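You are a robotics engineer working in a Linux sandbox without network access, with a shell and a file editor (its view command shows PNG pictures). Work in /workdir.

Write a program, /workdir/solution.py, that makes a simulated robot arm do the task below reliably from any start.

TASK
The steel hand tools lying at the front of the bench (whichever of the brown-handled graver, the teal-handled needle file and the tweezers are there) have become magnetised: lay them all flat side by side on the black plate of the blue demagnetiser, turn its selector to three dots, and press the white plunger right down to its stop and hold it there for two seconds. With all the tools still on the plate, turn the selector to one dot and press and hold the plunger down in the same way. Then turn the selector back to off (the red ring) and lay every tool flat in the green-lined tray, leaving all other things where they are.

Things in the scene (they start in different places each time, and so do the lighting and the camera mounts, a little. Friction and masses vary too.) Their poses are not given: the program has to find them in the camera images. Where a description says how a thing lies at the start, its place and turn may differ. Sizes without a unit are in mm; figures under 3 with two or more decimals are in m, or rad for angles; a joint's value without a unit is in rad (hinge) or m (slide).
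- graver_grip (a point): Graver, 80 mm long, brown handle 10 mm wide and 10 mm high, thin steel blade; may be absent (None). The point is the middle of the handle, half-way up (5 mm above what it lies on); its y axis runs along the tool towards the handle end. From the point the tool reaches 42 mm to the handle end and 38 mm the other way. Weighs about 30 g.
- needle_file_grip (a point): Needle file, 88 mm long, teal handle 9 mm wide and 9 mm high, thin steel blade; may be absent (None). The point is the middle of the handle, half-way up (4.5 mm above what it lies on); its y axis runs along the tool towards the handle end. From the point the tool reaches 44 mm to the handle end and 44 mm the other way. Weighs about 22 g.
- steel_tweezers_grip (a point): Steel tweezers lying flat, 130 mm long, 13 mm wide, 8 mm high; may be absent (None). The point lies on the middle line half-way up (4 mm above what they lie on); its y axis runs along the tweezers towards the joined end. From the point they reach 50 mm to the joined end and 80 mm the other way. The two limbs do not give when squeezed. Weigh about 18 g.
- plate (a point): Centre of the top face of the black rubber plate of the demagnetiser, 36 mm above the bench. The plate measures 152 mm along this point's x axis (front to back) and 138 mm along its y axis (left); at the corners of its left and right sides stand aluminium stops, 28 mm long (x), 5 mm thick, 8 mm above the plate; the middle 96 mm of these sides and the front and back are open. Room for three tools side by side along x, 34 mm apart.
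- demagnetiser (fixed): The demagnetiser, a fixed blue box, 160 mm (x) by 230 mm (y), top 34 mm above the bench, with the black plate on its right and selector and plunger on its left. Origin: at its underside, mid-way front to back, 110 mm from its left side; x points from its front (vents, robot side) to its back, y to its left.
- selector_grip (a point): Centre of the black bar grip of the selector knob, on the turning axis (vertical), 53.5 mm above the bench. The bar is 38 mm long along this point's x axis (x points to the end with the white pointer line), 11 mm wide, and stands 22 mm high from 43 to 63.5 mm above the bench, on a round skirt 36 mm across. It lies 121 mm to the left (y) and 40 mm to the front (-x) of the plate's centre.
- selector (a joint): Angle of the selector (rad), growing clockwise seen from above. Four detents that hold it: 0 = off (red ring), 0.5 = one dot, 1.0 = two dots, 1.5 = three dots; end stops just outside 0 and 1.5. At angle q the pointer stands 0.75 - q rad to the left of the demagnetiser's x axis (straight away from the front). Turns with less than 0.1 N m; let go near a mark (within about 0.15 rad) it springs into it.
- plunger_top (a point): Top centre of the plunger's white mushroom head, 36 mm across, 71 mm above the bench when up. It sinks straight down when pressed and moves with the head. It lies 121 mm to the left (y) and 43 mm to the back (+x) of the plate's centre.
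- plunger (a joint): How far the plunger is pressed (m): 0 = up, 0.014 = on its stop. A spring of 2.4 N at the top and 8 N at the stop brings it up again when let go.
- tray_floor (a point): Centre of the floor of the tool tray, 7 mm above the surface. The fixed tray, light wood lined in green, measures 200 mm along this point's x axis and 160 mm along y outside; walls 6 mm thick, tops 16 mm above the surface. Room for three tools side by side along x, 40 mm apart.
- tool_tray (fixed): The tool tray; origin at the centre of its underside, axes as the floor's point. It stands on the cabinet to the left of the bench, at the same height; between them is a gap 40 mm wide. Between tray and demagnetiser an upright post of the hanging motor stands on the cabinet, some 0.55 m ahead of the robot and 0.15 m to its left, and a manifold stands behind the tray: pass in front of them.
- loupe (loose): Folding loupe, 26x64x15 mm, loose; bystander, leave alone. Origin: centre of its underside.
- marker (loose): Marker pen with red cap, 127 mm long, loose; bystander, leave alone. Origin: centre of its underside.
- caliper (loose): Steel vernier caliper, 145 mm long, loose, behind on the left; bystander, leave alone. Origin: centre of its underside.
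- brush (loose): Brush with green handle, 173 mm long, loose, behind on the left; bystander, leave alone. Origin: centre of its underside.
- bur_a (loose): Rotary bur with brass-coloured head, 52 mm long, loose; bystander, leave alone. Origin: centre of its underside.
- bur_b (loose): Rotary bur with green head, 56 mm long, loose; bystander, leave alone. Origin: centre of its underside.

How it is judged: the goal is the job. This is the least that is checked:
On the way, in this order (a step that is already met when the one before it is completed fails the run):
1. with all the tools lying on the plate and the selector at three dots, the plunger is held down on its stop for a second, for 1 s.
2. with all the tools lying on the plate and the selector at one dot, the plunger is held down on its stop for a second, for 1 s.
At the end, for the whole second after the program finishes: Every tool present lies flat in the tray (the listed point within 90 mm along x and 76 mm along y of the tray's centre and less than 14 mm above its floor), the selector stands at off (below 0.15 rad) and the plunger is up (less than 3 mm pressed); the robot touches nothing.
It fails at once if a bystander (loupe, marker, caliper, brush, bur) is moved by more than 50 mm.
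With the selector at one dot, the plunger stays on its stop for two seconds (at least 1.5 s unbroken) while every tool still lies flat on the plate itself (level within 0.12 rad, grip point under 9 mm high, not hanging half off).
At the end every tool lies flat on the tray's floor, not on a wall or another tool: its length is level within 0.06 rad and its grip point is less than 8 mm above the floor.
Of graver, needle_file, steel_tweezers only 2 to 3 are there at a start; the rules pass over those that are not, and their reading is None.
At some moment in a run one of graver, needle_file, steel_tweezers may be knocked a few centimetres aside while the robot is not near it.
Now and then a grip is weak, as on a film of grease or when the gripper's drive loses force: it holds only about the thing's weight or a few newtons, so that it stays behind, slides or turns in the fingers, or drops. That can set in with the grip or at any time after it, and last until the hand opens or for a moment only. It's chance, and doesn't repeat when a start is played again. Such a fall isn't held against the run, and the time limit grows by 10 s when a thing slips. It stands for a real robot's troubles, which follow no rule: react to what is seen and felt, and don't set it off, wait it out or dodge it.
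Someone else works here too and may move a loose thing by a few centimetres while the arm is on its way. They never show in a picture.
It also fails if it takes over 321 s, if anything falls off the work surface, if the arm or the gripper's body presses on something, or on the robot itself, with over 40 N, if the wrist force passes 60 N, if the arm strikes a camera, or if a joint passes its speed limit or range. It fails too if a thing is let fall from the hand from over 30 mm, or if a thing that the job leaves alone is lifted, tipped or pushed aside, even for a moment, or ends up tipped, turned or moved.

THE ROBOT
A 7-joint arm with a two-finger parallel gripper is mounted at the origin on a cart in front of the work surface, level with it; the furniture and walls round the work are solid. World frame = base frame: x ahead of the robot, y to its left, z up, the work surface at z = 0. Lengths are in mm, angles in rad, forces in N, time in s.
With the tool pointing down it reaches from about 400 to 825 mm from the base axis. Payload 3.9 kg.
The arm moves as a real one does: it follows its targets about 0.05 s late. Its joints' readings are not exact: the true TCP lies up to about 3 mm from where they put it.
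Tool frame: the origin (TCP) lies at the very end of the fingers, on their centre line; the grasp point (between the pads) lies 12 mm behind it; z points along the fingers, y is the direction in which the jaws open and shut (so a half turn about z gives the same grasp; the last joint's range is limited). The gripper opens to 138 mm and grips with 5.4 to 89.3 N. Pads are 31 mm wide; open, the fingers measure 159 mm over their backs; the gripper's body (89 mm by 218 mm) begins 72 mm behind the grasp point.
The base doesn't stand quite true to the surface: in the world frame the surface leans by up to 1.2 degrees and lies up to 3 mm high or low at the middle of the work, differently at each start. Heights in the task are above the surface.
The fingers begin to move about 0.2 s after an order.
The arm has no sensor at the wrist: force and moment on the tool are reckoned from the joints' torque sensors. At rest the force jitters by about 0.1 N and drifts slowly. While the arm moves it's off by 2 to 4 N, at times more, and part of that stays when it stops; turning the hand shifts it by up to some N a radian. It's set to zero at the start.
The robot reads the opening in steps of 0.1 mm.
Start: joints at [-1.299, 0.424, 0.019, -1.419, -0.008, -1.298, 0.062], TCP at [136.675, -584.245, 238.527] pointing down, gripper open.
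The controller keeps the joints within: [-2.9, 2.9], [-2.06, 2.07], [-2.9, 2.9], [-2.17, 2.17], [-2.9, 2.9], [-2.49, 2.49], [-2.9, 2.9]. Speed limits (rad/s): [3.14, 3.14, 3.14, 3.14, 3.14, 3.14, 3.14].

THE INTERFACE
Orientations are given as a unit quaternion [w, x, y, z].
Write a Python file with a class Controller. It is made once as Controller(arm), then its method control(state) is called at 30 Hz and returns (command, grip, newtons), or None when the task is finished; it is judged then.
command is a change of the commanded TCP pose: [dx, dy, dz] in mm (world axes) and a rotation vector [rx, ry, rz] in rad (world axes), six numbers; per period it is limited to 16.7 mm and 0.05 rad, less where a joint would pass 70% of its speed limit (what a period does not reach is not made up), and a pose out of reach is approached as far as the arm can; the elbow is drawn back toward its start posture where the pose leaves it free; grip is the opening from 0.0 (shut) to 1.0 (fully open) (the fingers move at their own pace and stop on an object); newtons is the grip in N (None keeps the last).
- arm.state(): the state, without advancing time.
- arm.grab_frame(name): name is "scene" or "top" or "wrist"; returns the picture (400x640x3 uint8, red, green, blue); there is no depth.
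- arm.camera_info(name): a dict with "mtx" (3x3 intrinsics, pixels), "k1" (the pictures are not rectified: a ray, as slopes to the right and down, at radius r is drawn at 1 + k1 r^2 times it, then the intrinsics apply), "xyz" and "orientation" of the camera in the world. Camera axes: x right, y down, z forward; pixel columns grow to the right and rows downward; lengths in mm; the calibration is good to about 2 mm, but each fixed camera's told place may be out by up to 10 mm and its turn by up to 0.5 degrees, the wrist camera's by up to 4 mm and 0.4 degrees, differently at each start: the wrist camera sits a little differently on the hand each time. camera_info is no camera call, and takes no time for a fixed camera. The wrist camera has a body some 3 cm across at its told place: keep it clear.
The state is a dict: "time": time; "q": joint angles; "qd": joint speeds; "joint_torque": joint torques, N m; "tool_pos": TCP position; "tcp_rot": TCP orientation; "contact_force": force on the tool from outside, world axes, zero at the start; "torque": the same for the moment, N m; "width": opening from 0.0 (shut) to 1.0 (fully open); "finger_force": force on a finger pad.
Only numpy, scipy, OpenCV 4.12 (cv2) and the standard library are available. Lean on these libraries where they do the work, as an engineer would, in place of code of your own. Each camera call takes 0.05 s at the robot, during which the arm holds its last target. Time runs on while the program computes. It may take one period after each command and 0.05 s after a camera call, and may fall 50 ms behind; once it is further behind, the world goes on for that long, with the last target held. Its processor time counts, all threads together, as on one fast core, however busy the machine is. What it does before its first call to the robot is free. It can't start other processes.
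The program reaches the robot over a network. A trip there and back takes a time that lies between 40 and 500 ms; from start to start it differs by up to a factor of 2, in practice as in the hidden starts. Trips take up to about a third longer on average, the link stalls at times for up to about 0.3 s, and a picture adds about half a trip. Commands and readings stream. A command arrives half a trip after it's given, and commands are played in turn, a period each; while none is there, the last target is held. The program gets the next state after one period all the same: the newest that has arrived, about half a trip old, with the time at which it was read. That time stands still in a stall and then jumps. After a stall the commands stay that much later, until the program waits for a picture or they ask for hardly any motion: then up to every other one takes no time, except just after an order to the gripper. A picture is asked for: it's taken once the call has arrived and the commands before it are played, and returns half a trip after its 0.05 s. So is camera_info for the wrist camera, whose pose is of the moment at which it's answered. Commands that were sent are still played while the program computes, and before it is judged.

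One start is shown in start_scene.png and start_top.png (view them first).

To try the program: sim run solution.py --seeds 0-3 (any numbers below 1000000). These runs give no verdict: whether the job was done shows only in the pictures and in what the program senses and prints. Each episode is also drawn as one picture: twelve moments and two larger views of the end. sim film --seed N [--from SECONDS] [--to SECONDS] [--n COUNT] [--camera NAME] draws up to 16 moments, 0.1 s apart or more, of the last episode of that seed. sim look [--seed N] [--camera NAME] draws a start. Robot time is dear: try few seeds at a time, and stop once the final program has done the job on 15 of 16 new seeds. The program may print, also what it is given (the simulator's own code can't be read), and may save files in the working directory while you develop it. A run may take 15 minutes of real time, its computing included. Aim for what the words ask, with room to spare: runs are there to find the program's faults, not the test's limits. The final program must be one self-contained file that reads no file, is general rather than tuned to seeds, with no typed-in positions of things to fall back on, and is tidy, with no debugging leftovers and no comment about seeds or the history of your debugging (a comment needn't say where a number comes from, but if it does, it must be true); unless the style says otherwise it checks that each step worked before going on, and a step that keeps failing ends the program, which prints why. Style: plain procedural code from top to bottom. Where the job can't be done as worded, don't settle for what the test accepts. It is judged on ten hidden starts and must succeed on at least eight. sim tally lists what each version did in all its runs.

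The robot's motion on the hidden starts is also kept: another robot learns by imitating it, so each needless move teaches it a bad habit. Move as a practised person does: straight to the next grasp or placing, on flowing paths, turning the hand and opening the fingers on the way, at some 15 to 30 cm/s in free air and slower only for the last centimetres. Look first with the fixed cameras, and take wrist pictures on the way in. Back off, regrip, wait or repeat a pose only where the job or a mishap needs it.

View /workdir/start_scene.png

View /workdir/start_top.png

```bash
cd /workdir; ls -la; sim --help; sim run --help; sim look --help; sim film --help; nproc; python3 -V
```

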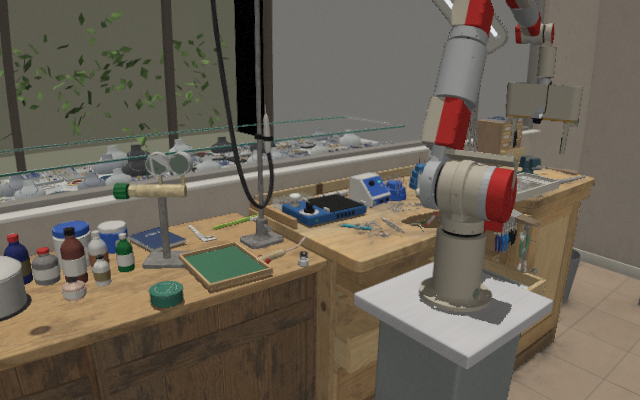

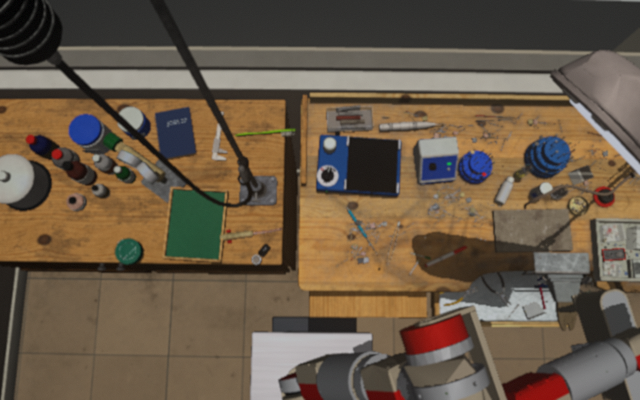

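```text
total 724
drwxr-xr-x  3 agent agent   4096 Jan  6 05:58 .
drwxr-xr-x 23 root  root    4096 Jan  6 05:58 ..
drwxr-xr-x  2 agent agent   4096 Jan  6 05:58 pics
-rw-r--r--  1 agent agent 383713 Jan  1  1970 start_scene.png
-rw-r--r--  1 agent agent 341850 Jan  1  1970 start_top.png
usage: sim [-h] {run,look,film,tally} ...

positional arguments:
  {run,look,film,tally}

options:
  -h, --help            show this help message and exit
usage: sim run [-h] [--seeds SEEDS] [--film] program

positional arguments:
  program

options:
  -h, --help     show this help message and exit
  --seeds SEEDS
  --film
usage: sim look [-h] [--seed SEED] [--camera CAMERA]

options:
  -h, --help       show this help message and exit
  --seed SEED
  --camera CAMERA
usage: sim film [-h] [--seed SEED] [--from START] [--to STOP] [--n N]
                [--camera CAMERA]

options:
  -h, --help       show this help message and exit
  --seed SEED
  --from START
  --to STOP
  --n N
  --camera CAMERA
4
Python 3.13.15
```

```bash
cd /workdir; ls -la . pics; for s in 0 1 2 3; do sim look --seed $s --camera top; done; sim look --seed 0 --camera wrist; sim tally; ls pics; python3 -c "import cv2,scipy,numpy;print(cv2.__version__,scipy.__version__,numpy.__version__)"; python3 -c "import matplotlib"
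```

```text
.:
total 724
drwxr-xr-x  3 agent agent   4096 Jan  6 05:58 .
drwxr-xr-x 23 root  root    4096 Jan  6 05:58 ..
drwxr-xr-x  2 agent agent   4096 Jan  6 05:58 pics
-rw-r--r--  1 agent agent 383713 Jan  1  1970 start_scene.png
-rw-r--r--  1 agent agent 341850 Jan  1  1970 start_top.png

pics:
total 8
drwxr-xr-x 2 agent agent 4096 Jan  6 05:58 .
drwxr-xr-x 3 agent agent 4096 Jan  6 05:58 ..
picture: /workdir/pics/look_1.png
picture: /workdir/pics/look_2.png
picture: /workdir/pics/look_3.png
picture: /workdir/pics/look_4.png
picture: /workdir/pics/look_5.png
no runs yet
look_1.png
look_2.png
look_3.png
look_4.png
look_5.png
4.12.0 1.16.1 2.3.5
Traceback (most recent call last):
  File "<string>", line 1, in <module>
    import matplotlib
ModuleNotFoundError: No module named 'matplotlib'
```

```bash
cd /workdir; python3 -c "
import cv2,numpy as np
I=[cv2.imread(f'pics/look_{i}.png') for i in range(1,5)]
print(I[0].shape)
cv2.imwrite('a.png',np.vstack([np.hstack(I[:2]),np.hstack(I[2:])]))"
```

View /workdir/a.png

View /workdir/pics/look_5.png

```text
(400, 640, 3)
```

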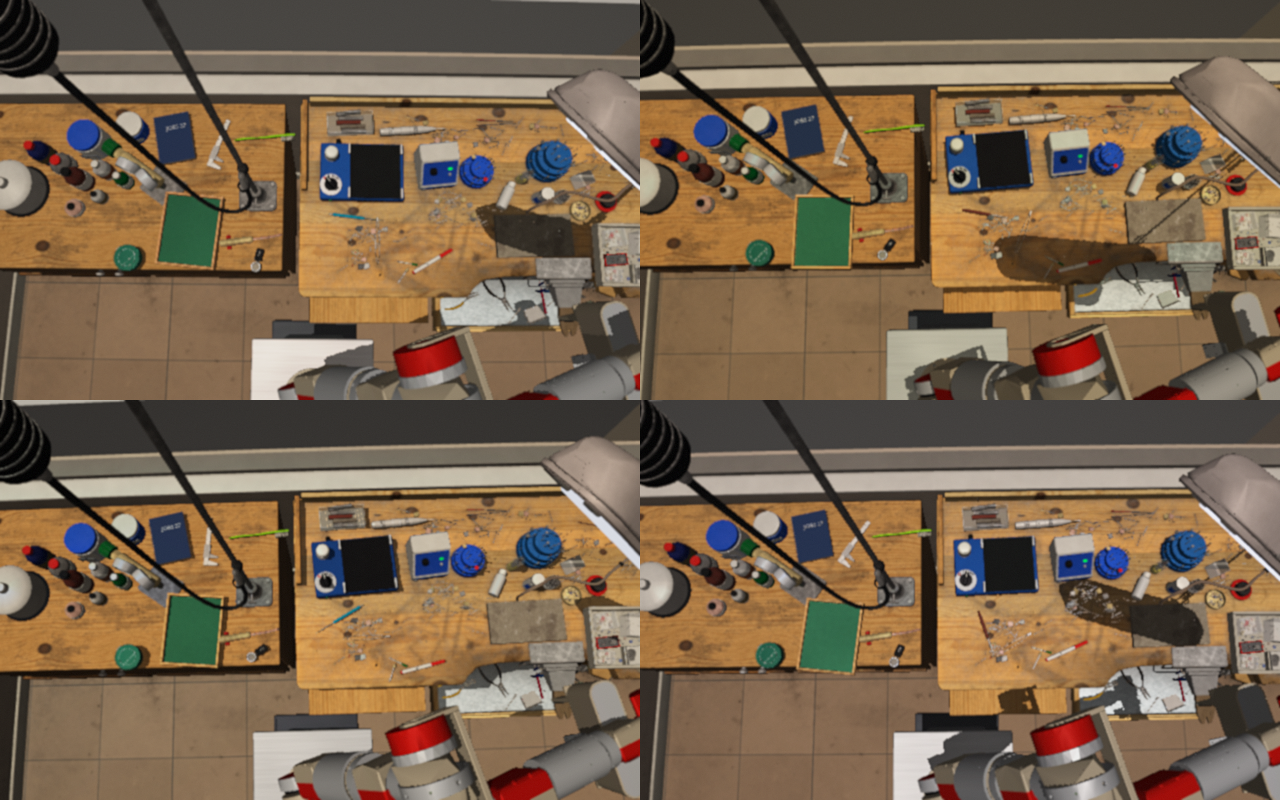

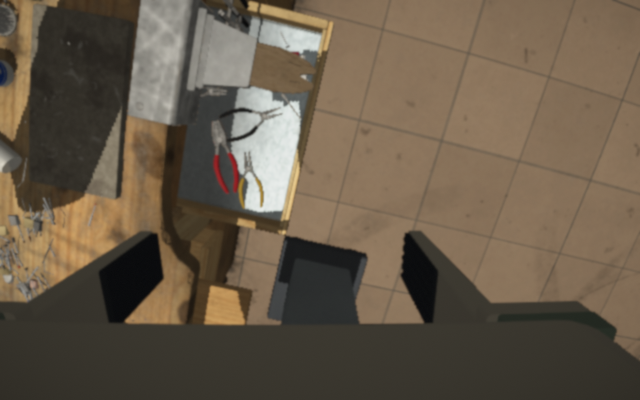

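```bash
cd /workdir; mkdir -p d; cat > p0.py <<'E'
import numpy as np, time
from scipy.spatial.transform import Rotation as R
np.set_printoptions(precision=4,suppress=True)
class Controller:
    def __init__(s,arm):
        s.arm=arm; s.n=0
        st=arm.state(); print(st)
        for c in ('scene','top','wrist'):
            i=arm.camera_info(c); print(c,i, arm.state()['time']); print(R.from_quat(i['orientation'],scalar_first=True).as_matrix())
        Rt=R.from_quat(st['tcp_rot'],scalar_first=True)
        print(Rt.as_matrix())
        print(Rt.inv().apply(np.array(i['xyz'])-st['tool_pos']),(Rt.inv()*R.from_quat(i['orientation'],scalar_first=True)).as_matrix())
        arm.grab_frame('top'); print(arm.state()['time'])
    def control(s,st):
        s.n+=1
        print(s.n,round(st['time'],3),np.array(st['tool_pos']),st['width'],np.array(st['contact_force']),st['finger_force'])
        if s.n>70: return None
        return [0,0,3 if s.n<11 else 0,0,0,0],0.0,20
E
sim run p0.py --seeds 0
```

```text
seed 0: ran (4.03 s)
  peaks (forces smoothed over 0.04 s; joint_speed as a share of its limit): {'wrist_N': 1.77, 'joint_speed': 0.08}
  printed:
    {'time': 0.0, 'q': array([-1.2952,  0.4244,  0.026 , -1.428 , -0.0034, -1.2984,  0.065 ]), 'qd': array([ 0.0006, -0.0015, -0.0012, -0.0003, -0.0003,  0.0015, -0.001 ]), 'joint_torque': array([ -0.1275, -41.7461,  -1.6225,  12.2189,  -0.8702,  -0.0398,
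             0.0238]), 'tool_pos': array([ 143.0421, -578.7833,  234.7558]), 'tcp_rot': array([-0.0056,  0.7852, -0.6192, -0.0016]), 'contact_force': array([0., 0., 0.]), 'torque': array([-0.0036, -0.0023, -0.0054]), 'finger_force': 0.0, 'width': 0.9997819450501524}
    scene {'mtx': array([[470.8482,   0.    , 317.1407],
           [  0.    , 470.8482, 198.8509],
           [  0.    ,   0.    ,   1.    ]]), 'k1': -0.12478077507165285, 'xyz': array([-533.8918,  779.0613,  501.401 ]), 'orientation': array([ 0.2593, -0.3326,  0.74  , -0.5239])} 0.0
    [[-0.6443 -0.2205  0.7323]
     [-0.7639  0.2298 -0.603 ]
     [-0.0353 -0.9479 -0.3165]]
    top {'mtx': array([[500.1116,   0.    , 318.4443],
           [  0.    , 500.1116, 201.1974],
           [  0.    ,   0.    ,   1.    ]]), 'k1': -0.03861258212403119, 'xyz': array([ 256.5107,  -26.418 , 1365.6402]), 'orientation': array([ 0.072 , -0.7033,  0.7041, -0.0657])} 0.0
    [[-0.0003 -0.981   0.1938]
     [-1.      0.002   0.0087]
     [-0.009  -0.1938 -0.981 ]]
    wrist {'mtx': array([[336.7197,   0.    , 320.3958],
           [  0.    , 336.7197, 202.2256],
           [  0.    ,   0.    ,   1.    ]]), 'k1': -0.053124567408202275, 'xyz': array([ 138.2573, -659.6935,  413.6253]), 'orientation': array([-0.0121, -0.1169,  0.9843,  0.1313])} 0.0583
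    [[-0.9724 -0.2269 -0.0546]
     [-0.2333  0.9382  0.2557]
     [-0.0068  0.2614 -0.9652]]
    [[ 0.2332 -0.9724  0.0044]
     [-0.9724 -0.2331  0.0108]
     [-0.0095 -0.0068 -0.9999]]
    [  75.8615   22.2954 -179.7542] [[ 0.0002 -0.9677 -0.2522]
     [ 1.      0.0002  0.    ]
     [ 0.     -0.2522  0.9677]]
    0.2583
    1 0.258 [ 143.0757 -578.7794  234.8014] 0.9997819450501524 [-0.0312 -0.1874  0.0209] 0.0
    2 0.267 [ 143.0846 -578.7787  234.8043] 0.9997819450501524 [-0.0094 -0.2963  0.03  ] 0.0
    3 0.333 [ 143.0725 -578.7811  234.8068] 0.9997819450501524 [-0.0957 -0.3878  0.0077] 0.0
    4 0.367 [ 143.076  -578.7785  234.8055] 0.9997819450501524 [-0.0912 -0.4506  0.0155] 0.0
    5 0.392 [ 143.0777 -578.7789  234.8039] 0.9997819450501524 [-0.0309 -0.3906  0.0971] 0.0
    6 0.433 [ 143.0888 -578.766   234.8734] 0.9997819450501524 [-0.1223 -0.6447 -1.0179] 0.0
    7 0.467 [ 143.0664 -578.5125  235.902 ] 0.9997819450501524 [-1.1164 -0.7072 -4.2405] 0.0
    8 0.492 [ 142.9544 -578.2455  237.8512] 0.9997819450501524 [-0.4809  0.2685 -3.2116] 0.0
    9 0.525 [ 142.7699 -578.2542  241.5231] 0.9997819450501524 [-0.4385 -0.1557 -2.35  ] 0.0
    10 0.567 [ 142.1316 -578.7737  246.7698] 0.9997819450501524 [-0.0639  0.7236 -1.8963] 0.0
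    11 0.592 [ 141.5595 -579.312   249.7894] 0.9976013955516788 [-0.2682  1.1789 -3.119 ] 0.0
    12 0.633 [ 140.6547 -580.3313  254.4494] 0.957261229829917 [ 0.1052 -0.312  -1.1853] 0.0
    13 0.667 [ 140.1084 -580.9867  257.9514] 0.906018316615787 [-0.3455 -0.2132 -0.8327] 0.0
    14 0.7 [ 139.6367 -581.4742  261.3389] 0.8482337549062362 [-1.0598  0.5306 -1.9092] 0.0
    15 0.717 [ 139.3935 -581.6926  263.0036] 0.8177060619276056 [-0.4843  1.3322 -2.7425] 0.0
    16 0.717 [ 139.3935 -581.6926  263.0036] 0.8177060619276056 [-0.4843  1.3322 -2.7425] 0.0
    17 0.8 [ 138.1333 -583.1146  268.9359] 0.6563453990405581 [-0.9625  1.7917  0.4931] 0.0
    18 0.833 [ 137.9512 -583.2644  269.0138] 0.5909289140863497 [-0.7025  1.6571  0.3193] 0.0
    19 0.85 [ 137.9074 -583.2031  268.7541] 0.5582206716092455 [-0.0008  1.2897 -0.4272] 0.0
    20 0.892 [ 137.762  -582.9213  268.3665] 0.4764500654164849 [-0.0096  1.3249 -1.9211] 0.0
    21 0.933 [ 137.5203 -582.9212  268.8923] 0.39358918447448754 [ 0.0414  0.8525 -0.5453] 0.0
    22 0.95 [ 137.432  -582.9434  269.0509] 0.36088094199738324 [0.0646 0.545  0.1954] 0.0
    23 1.0 [ 137.309  -582.8098  268.6647] 0.2616659398168338 [ 0.6149  0.8442 -1.0668] 0.0
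    24 1.025 [ 137.2762 -582.7227  268.4368] 0.21260357610117747 [ 1.0829  1.0099 -1.5256] 0.0
    25 1.067 [ 137.2106 -582.8341  268.7311] 0.1308329699084169 [ 0.9007  0.7004 -0.548 ] 0.0
    26 1.092 [ 137.0978 -582.9669  268.9894] 0.08177060619276057 [0.7076 0.3996 0.015 ] 0.0
    27 1.133 [ 136.958  -582.9661  268.9937] 0.033798517226341036 [ 0.8238  0.7768 -0.7464] 0.0
    28 1.167 [ 136.9321 -582.9734  268.8492] 0.01635412123855211 [ 0.7903  0.2675 -1.3564] 0.0
    29 1.2 [ 136.8836 -582.9043  268.9776] 0.00872219799389446 [ 1.0662  0.825  -1.0234] 0.0
    30 1.233 [ 136.8598 -582.9093  269.1404] 0.00436109899694723 [ 1.2252  0.3624 -0.6204] 0.0
    31 1.267 [ 136.8569 -582.8953  269.0494] 0.003270824247710423 [ 1.3529  0.2682 -0.4733] 0.0
    32 1.3 [ 136.8585 -582.8501  268.891 ] 0.003270824247710423 [ 0.9736  0.2274 -0.5471] 0.0
    33 1.333 [ 136.8927 -582.9792  268.9347] 0.003270824247710423 [ 0.8359  0.3296 -0.3631] 0.0
    34 1.367 [ 136.935  -583.2297  269.0935] 0.003270824247710423 [ 0.6865  0.2078 -0.0042] 0.0
    35 1.4 [ 136.8969 -583.3312  269.0799] 0.003270824247710423 [ 0.9808  0.6473 -0.5613] 0.0
    36 1.433 [ 136.6983 -583.3545  268.959 ] 0.003270824247710423 [ 0.8802  0.8103 -0.6688] 0.0
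    37 1.467 [ 136.49   -583.473   268.9677] 0.003270824247710423 [ 1.0223  0.5799 -0.5874] 0.0
    38 1.492 [ 136.3604 -583.5777  269.0578] 0.003270824247710423 [ 1.0349  0.4953 -0.6162] 0.0
    39 1.533 [ 136.3022 -583.7062  269.1813] 0.003270824247710423 [ 0.7665  1.0416 -0.4473] 0.0
    40 1.567 [ 136.3906 -584.0045  269.2899] 0.003270824247710423 [ 0.5478  0.5559 -0.757 ] 0.0
    41 1.6 [ 136.4626 -584.1788  269.4307] 0.003270824247710423 [ 0.8997  1.1215 -0.763 ] 0.0
    42 1.633 [ 136.4903 -584.2294  269.5375] 0.003270824247710423 [ 1.0714  1.0077 -0.4561] 0.0
    43 1.658 [ 136.5204 -584.2811  269.5412] 0.003270824247710423 [ 1.3623  1.242  -0.8168] 0.0
    44 1.7 [ 136.5326 -584.3202  269.4838] 0.003270824247710423 [ 1.0712  1.1276 -1.011 ] 0.0
    45 1.733 [ 136.5232 -584.3127  269.5005] 0.003270824247710423 [ 1.116   1.3117 -1.0774] 0.0
    46 1.758 [ 136.5183 -584.3396  269.5402] 0.003270824247710423 [ 1.2654  1.3147 -1.1641] 0.0
    47 1.792 [ 136.5274 -584.3449  269.548 ] 0.003270824247710423 [ 1.3246  1.3712 -1.1603] 0.0
    48 1.833 [ 136.532 -584.31   269.491] 0.003270824247710423 [ 1.4657  1.2663 -1.309 ] 0.0
    49 1.867 [ 136.5298 -584.3285  269.4986] 0.003270824247710423 [ 1.4587  1.3224 -1.292 ] 0.0
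    50 1.9 [ 136.5184 -584.3319  269.535 ] 0.003270824247710423 [ 1.5488  1.3273 -1.2506] 0.0
    51 1.933 [ 136.5223 -584.3344  269.5398] 0.003270824247710423 [ 1.5838  1.3453 -1.2136] 0.0
    52 1.967 [ 136.535  -584.3256  269.5006] 0.003270824247710423 [ 1.6929  1.4772 -1.382 ] 0.0
    53 2.0 [ 136.5312 -584.3116  269.4922] 0.003270824247710423 [ 1.6884  1.5402 -1.4873] 0.0
    54 2.033 [ 136.532  -584.3584  269.5225] 0.003270824247710423 [ 1.6268  1.8888 -1.434 ] 0.0
    55 2.067 [ 136.5669 -584.4939  269.5439] 0.003270824247710423 [ 1.5593  1.366  -1.7251] 0.0
    56 2.1 [ 136.5928 -584.531   269.5112] 0.003270824247710423 [ 1.4158  1.3687 -1.8558] 0.0
    57 2.133 [ 136.5884 -584.4916  269.4917] 0.003270824247710423 [ 1.3849  1.6685 -2.1114] 0.0
    58 2.158 [ 136.592  -584.5194  269.5138] 0.003270824247710423 [ 1.4169  1.6839 -2.0808] 0.0
    59 2.2 [ 136.5736 -584.5284  269.5401] 0.003270824247710423 [ 1.2807  1.7675 -1.9432] 0.0
    60 2.233 [ 136.5772 -584.508   269.5143] 0.003270824247710423 [ 1.0349  1.8386 -2.1087] 0.0
    61 2.267 [ 136.6024 -584.5275  269.5012] 0.003270824247710423 [ 0.9898  1.6031 -1.9926] 0.0
    62 2.3 [ 136.5931 -584.5092  269.5119] 0.003270824247710423 [ 0.9162  1.9372 -2.0237] 0.0
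    63 2.333 [ 136.5776 -584.5227  269.5339] 0.003270824247710423 [ 1.0755  1.8592 -2.0251] 0.0
    64 2.367 [ 136.5793 -584.5332  269.5235] 0.003270824247710423 [ 0.9853  1.5891 -2.2746] 0.0
    65 2.4 [ 136.5932 -584.5018  269.4981] 0.003270824247710423 [ 1.0537  1.9114 -2.3688] 0.0
    66 2.433 [ 136.5295 -584.538   269.5126] 0.003270824247710423 [ 0.9247  1.7183 -2.0685] 0.0
    67 2.467 [ 136.4247 -584.5684  269.5312] 0.003270824247710423 [ 1.0122  1.7741 -2.0532] 0.0
    68 2.5 [ 136.3553 -584.5613  269.523 ] 0.003270824247710423 [ 1.004   1.6138 -2.3672] 0.0
    69 2.533 [ 136.3491 -584.579   269.5066] 0.003270824247710423 [ 0.9947  1.488  -2.2401] 0.0
    70 2.567 [ 136.346  -584.5692  269.5057] 0.003270824247710423 [ 1.2548  1.5349 -2.2902] 0.0
    71 2.583 [ 136.3365 -584.5695  269.5154] 0.003270824247710423 [ 1.3367  1.6514 -2.2634] 0.0
seed 0 drawn, picture: /workdir/pics/film_1_0.png
1 run
```

```bash
cd /workdir; cat > p1.py <<'E'
import numpy as np, pickle, os, time
from scipy.spatial.transform import Rotation as R
np.set_printoptions(precision=2,suppress=True)
def down(yaw): return R.from_euler('z',yaw)*R.from_euler('x',np.pi)
def Q(q): return R.from_quat(q,scalar_first=True)
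class Controller:
    def __init__(s,arm):
        s.arm=arm; s.g=s.run(); s.log=[]; s.pics=[]; s.grip=1.
    def snap(s,c):
        im=s.arm.grab_frame(c); st=s.arm.state()
        s.pics.append((c,im,s.info[c],st)); 
        print(c,st['time'],st['tool_pos']-s.p,(Q(st['tcp_rot'])*s.r.inv()).as_rotvec()*1000,st['q'],st['contact_force'])
    def move(s,p,yaw,v=280):
        p0=s.p.copy(); r0=s.r; p=np.array(p,float); w=(down(yaw)*r0.inv()).as_rotvec()
        n=int(30*max(np.linalg.norm(p-p0)/v*1.3,np.linalg.norm(w)/1.3*1.57,0.7))
        for i in range(1,n+1):
            u=.5-.5*np.cos(np.pi*i/n); pn=p0+u*(p-p0); rn=R.from_rotvec(w*u)*r0
            c=np.r_[pn-s.p,(rn*s.r.inv()).as_rotvec()]; s.p,s.r=pn,rn
            yield c
        for i in range(8): yield np.zeros(6)
    def run(s):
        s.info={c:s.arm.camera_info(c) for c in('top','scene','wrist')}
        st=s.arm.state(); s.p=np.array([136.675, -584.245, 238.527]); s.r=Q(st['tcp_rot'])
        for c in s.info: s.snap(c)
        yield from s.move([470,-160,170],0); s.snap('wrist')
        s.grip=.3
        yield from s.move([440,-130,70],0); s.snap('wrist')
        yield from s.move([440,-130,70],-1.2); s.snap('wrist')
        s.grip=.2
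        yield from s.move([600,-130,130],0); s.snap('wrist'); s.snap('top'); s.snap('scene')
        yield from s.move([420,0,100],0)
        s.grip=0.07
        yield from s.move([410,330,100],0); s.snap('wrist'); s.snap('top'); s.snap('scene')
        pickle.dump((s.pics,s.log),open('d/p1_%d.pkl'%int(s.info['top']['xyz'][0]*1000),'wb'))
        print(int(s.info['top']['xyz'][0]*1000))
    def control(s,st):
        c=next(s.g,None)
        if c is None: return None
        s.log.append((st,s.p.copy(),s.r.as_quat(scalar_first=True)))
        return c,s.grip,20
E
cat > geo.py <<'E'
import numpy as np,cv2
from scipy.spatial.transform import Rotation as R
def Q(q): return R.from_quat(q,scalar_first=True)
top=dict(mtx=np.array([[500.1116,0,318.4443],[0,500.1116,201.1974],[0,0,1]]),k1=-0.0386,xyz=np.array([256.5107,-26.418,1365.6402]),orientation=[0.072,-0.7033,0.7041,-0.0657])
scene=dict(mtx=np.array([[470.8482,0,317.14],[0,470.8482,198.85],[0,0,1]]),k1=-0.1248,xyz=np.array([-533.8918,779.0613,501.401]),orientation=[0.2593,-0.3326,0.74,-0.5239])
def proj(c,P):
    v=(P-c['xyz'])@Q(c['orientation']).as_matrix(); s=v[...,:2]/v[...,2:]
    s=s*(1+c['k1']*(s**2).sum(-1,keepdims=True)); return s*c['mtx'][0,0]+c['mtx'][:2,2]
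def ray(c,uv):
    s=cv2.undistortPoints(np.array([[uv]],float),c['mtx'],np.array([c['k1'],0,0,0]))[0,0]
    d=Q(c['orientation']).apply([*s,1]); return d/np.linalg.norm(d)
def tri(*obs):
    A=0;b=0
    for c,uv in obs:
        d=ray(c,uv);M=np.eye(3)-np.outer(d,d);A=A+M;b=b+M@c['xyz']
    return np.linalg.solve(A,b)
def ortho(im,c,x0,x1,y0,y1,z,res):
    X,Y=np.meshgrid(np.arange(x1,x0,-res),np.arange(y1,y0,-res),indexing='ij')
    m=proj(c,np.dstack([X,Y,X*0+z])).astype(np.float32)
    return cv2.remap(im,m,None,cv2.INTER_CUBIC)
E
sim look --seed 0 --camera scene; for s in 4 5 6 7 8 9 10 11; do sim look --seed $s --camera top; done
python3 -c "
from geo import *
I=[ortho(cv2.imread(f'pics/look_{i}.png'),top,280,720,-400,40,0,1.1) for i in [1,2,3,4,7,8,9,10,11,12,13,14]]
cv2.imwrite('a.png',np.vstack([np.hstack(I[i:i+4]) for i in (0,4,8)]))
cv2.imwrite('b.png',np.vstack([cv2.resize(cv2.imread('pics/look_6.png')[100:310,90:440],None,fx=4,fy=4,interpolation=cv2.INTER_CUBIC),cv2.resize(cv2.imread('pics/look_1.png')[100:290,120:470],None,fx=4,fy=4,interpolation=cv2.INTER_CUBIC)]))"
```

View /workdir/a.png

View /workdir/b.png

```text
picture: /workdir/pics/look_6.png
picture: /workdir/pics/look_7.png
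picture: /workdir/pics/look_8.png
picture: /workdir/pics/look_9.png
picture: /workdir/pics/look_10.png
picture: /workdir/pics/look_11.png
picture: /workdir/pics/look_12.png
picture: /workdir/pics/look_13.png
picture: /workdir/pics/look_14.png
```

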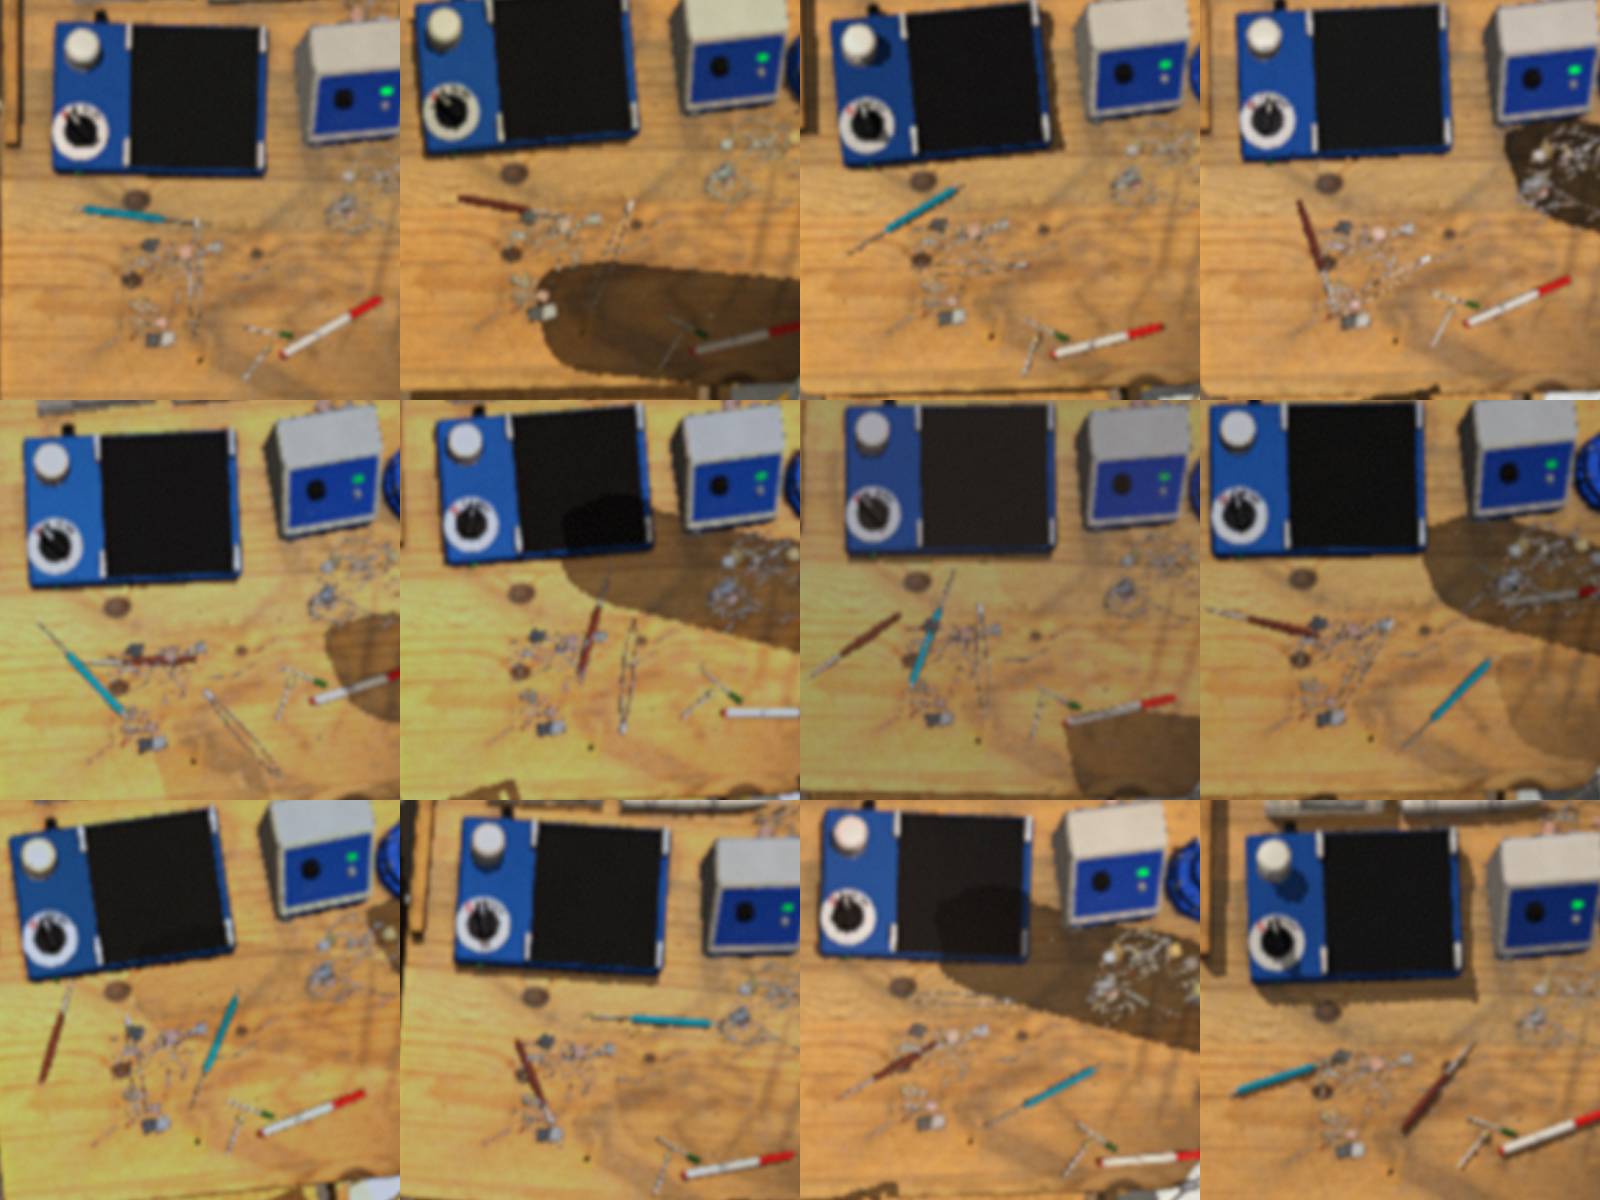

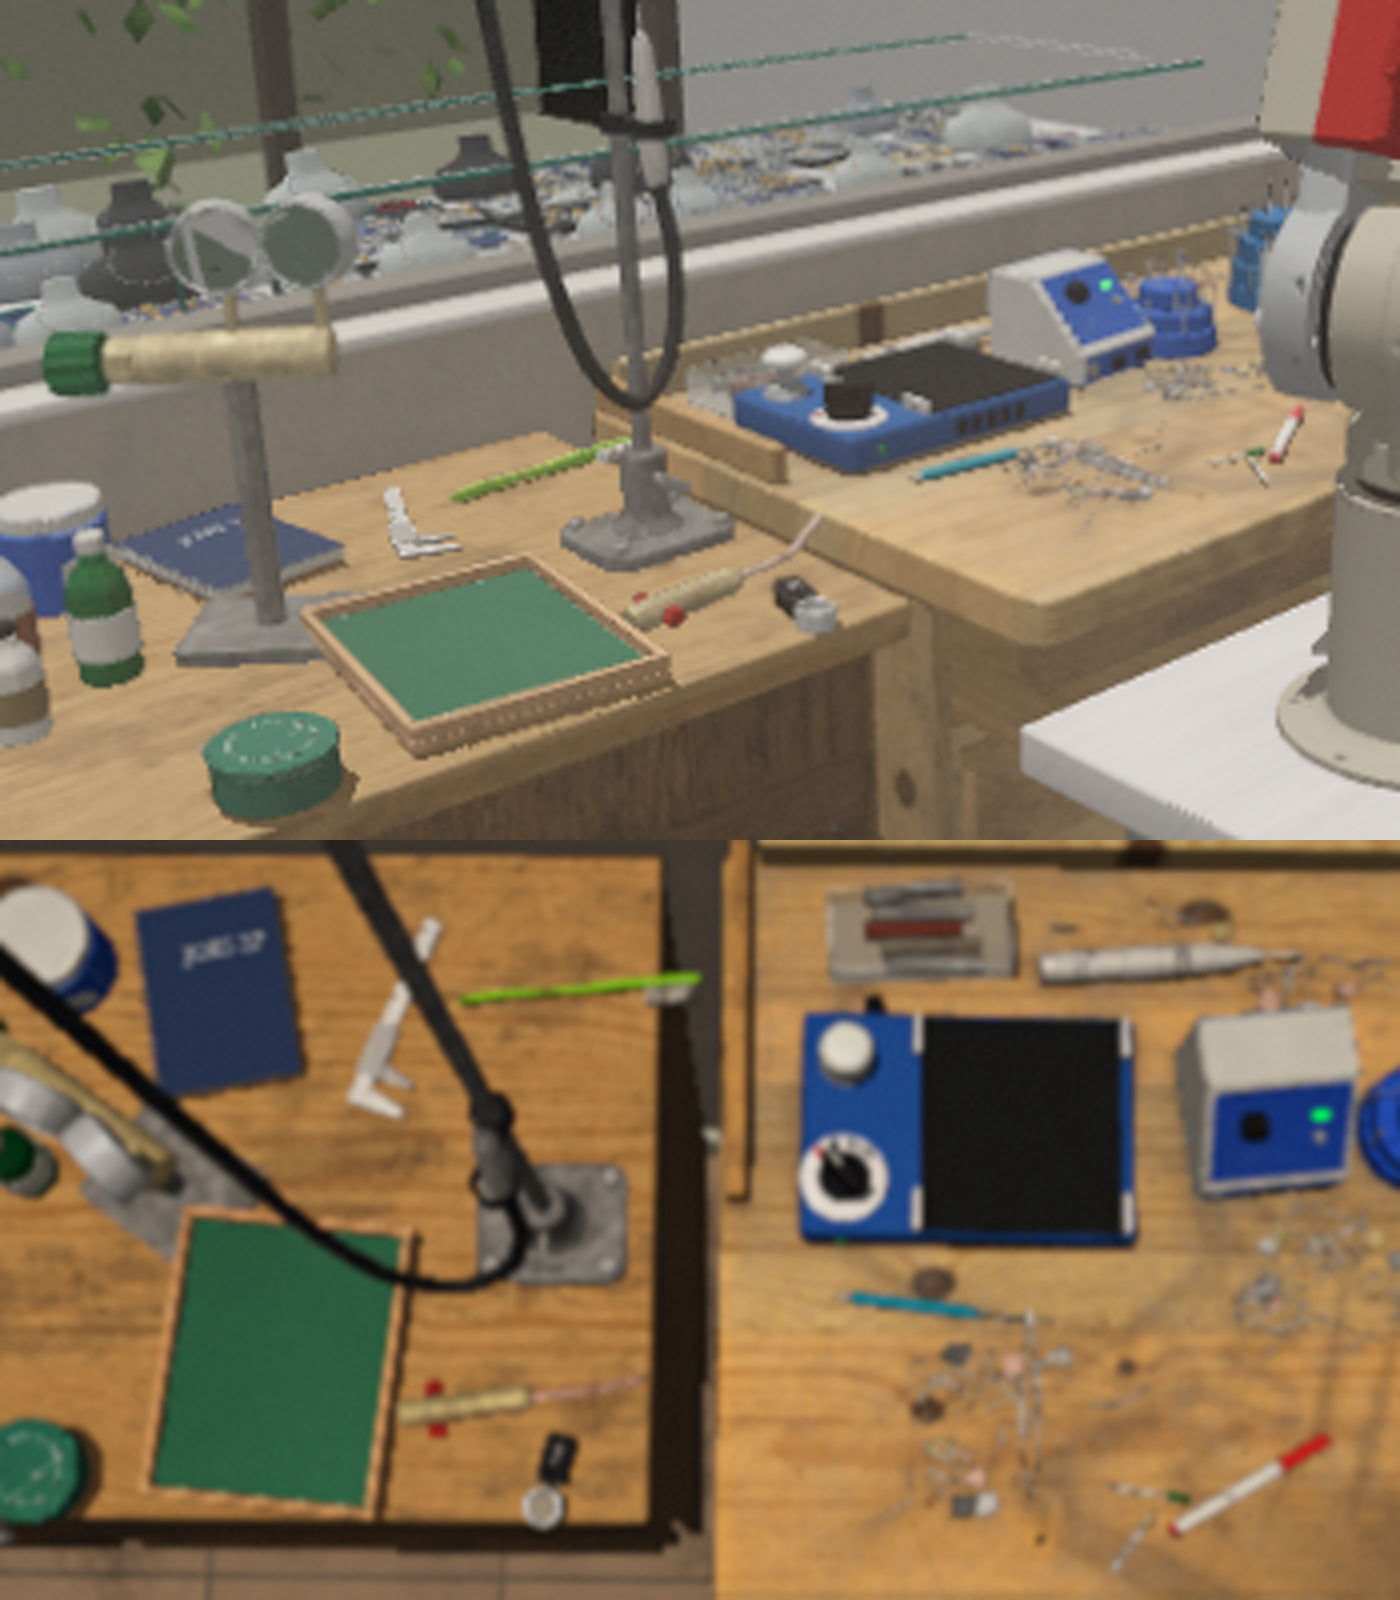

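```bash
cd /workdir; python3 -c "
from geo import *
np.set_printoptions(precision=0,suppress=True)
S=lambda x,y:(scene,(90+x/4-.4,100+y/4-.4)); T=lambda x,y:(top,(120+x/4-.4,100+(y-840)/4-.4))
print('manifold end',tri(S(330,350),T(165,1170)),'gauge',tri(S(310,240),T(115,1160)))
print('post',tri(S(645,455),T(545,1212)),'clip',tri(S(620,120),T(492,1110)),'handpiece',tri(S(655,175),T(497,1180)))
print('box',tri(S(990,265),T(1200,1015)),tri(S(1025,280),T(1205,1085)),'torch',tri(S(820,515),T(645,1380)),'rail',tri(S(780,450),T(738,1195)))
print('plunger',tri(S(785,352),T(845,1048)))
tp=np.array([(515,1215),(520,1250),(490,1275),(440,1285),(380,1270),(320,1235),(260,1190),(130,1080),(0,970)])
tp=np.vstack([np.linspace(a,b,30) for a,b in zip(tp,tp[1:])])
for s in [(670,230),(675,330),(660,385),(635,405),(600,375),(560,290),(520,150),(485,0)]:
    best=min(((np.linalg.norm(proj(scene,tri(S(*s),T(*t)))-S(*s)[1]),i) for i,t in enumerate(tp)))
    print(s,best,tri(S(*s),T(*tp[best[1]])))
"
```

```text
manifold end [535. 363. 184.] gauge [525. 370. 256.]
post [535. 148.  58.] clip [541. 144. 292.] handpiece [507. 144. 260.]
box [ 660. -291.   87.] [ 615. -292.   81.] torch [425.  82.  26.] rail [554.  20.  23.]
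plunger [645. -54.  64.]
(670, 230) (np.float64(0.6087605446450663), 29) [479. 143. 226.]
(675, 330) (np.float64(3.2345740722924146), 29) [488. 147. 159.]
(660, 385) (np.float64(2.4799422487634586), 29) [497. 154. 120.]
(635, 405) (np.float64(0.0018762901217534173), 27) [505. 162. 104.]
(600, 375) (np.float64(0.02472261873984711), 88) [474. 205. 142.]
(560, 290) (np.float64(0.011575353364548653), 118) [472. 229. 204.]
(520, 150) (np.float64(0.05866148938654436), 151) [476. 245. 294.]
(485, 0) (np.float64(0.10720536092468909), 181) [482. 255. 385.]
```

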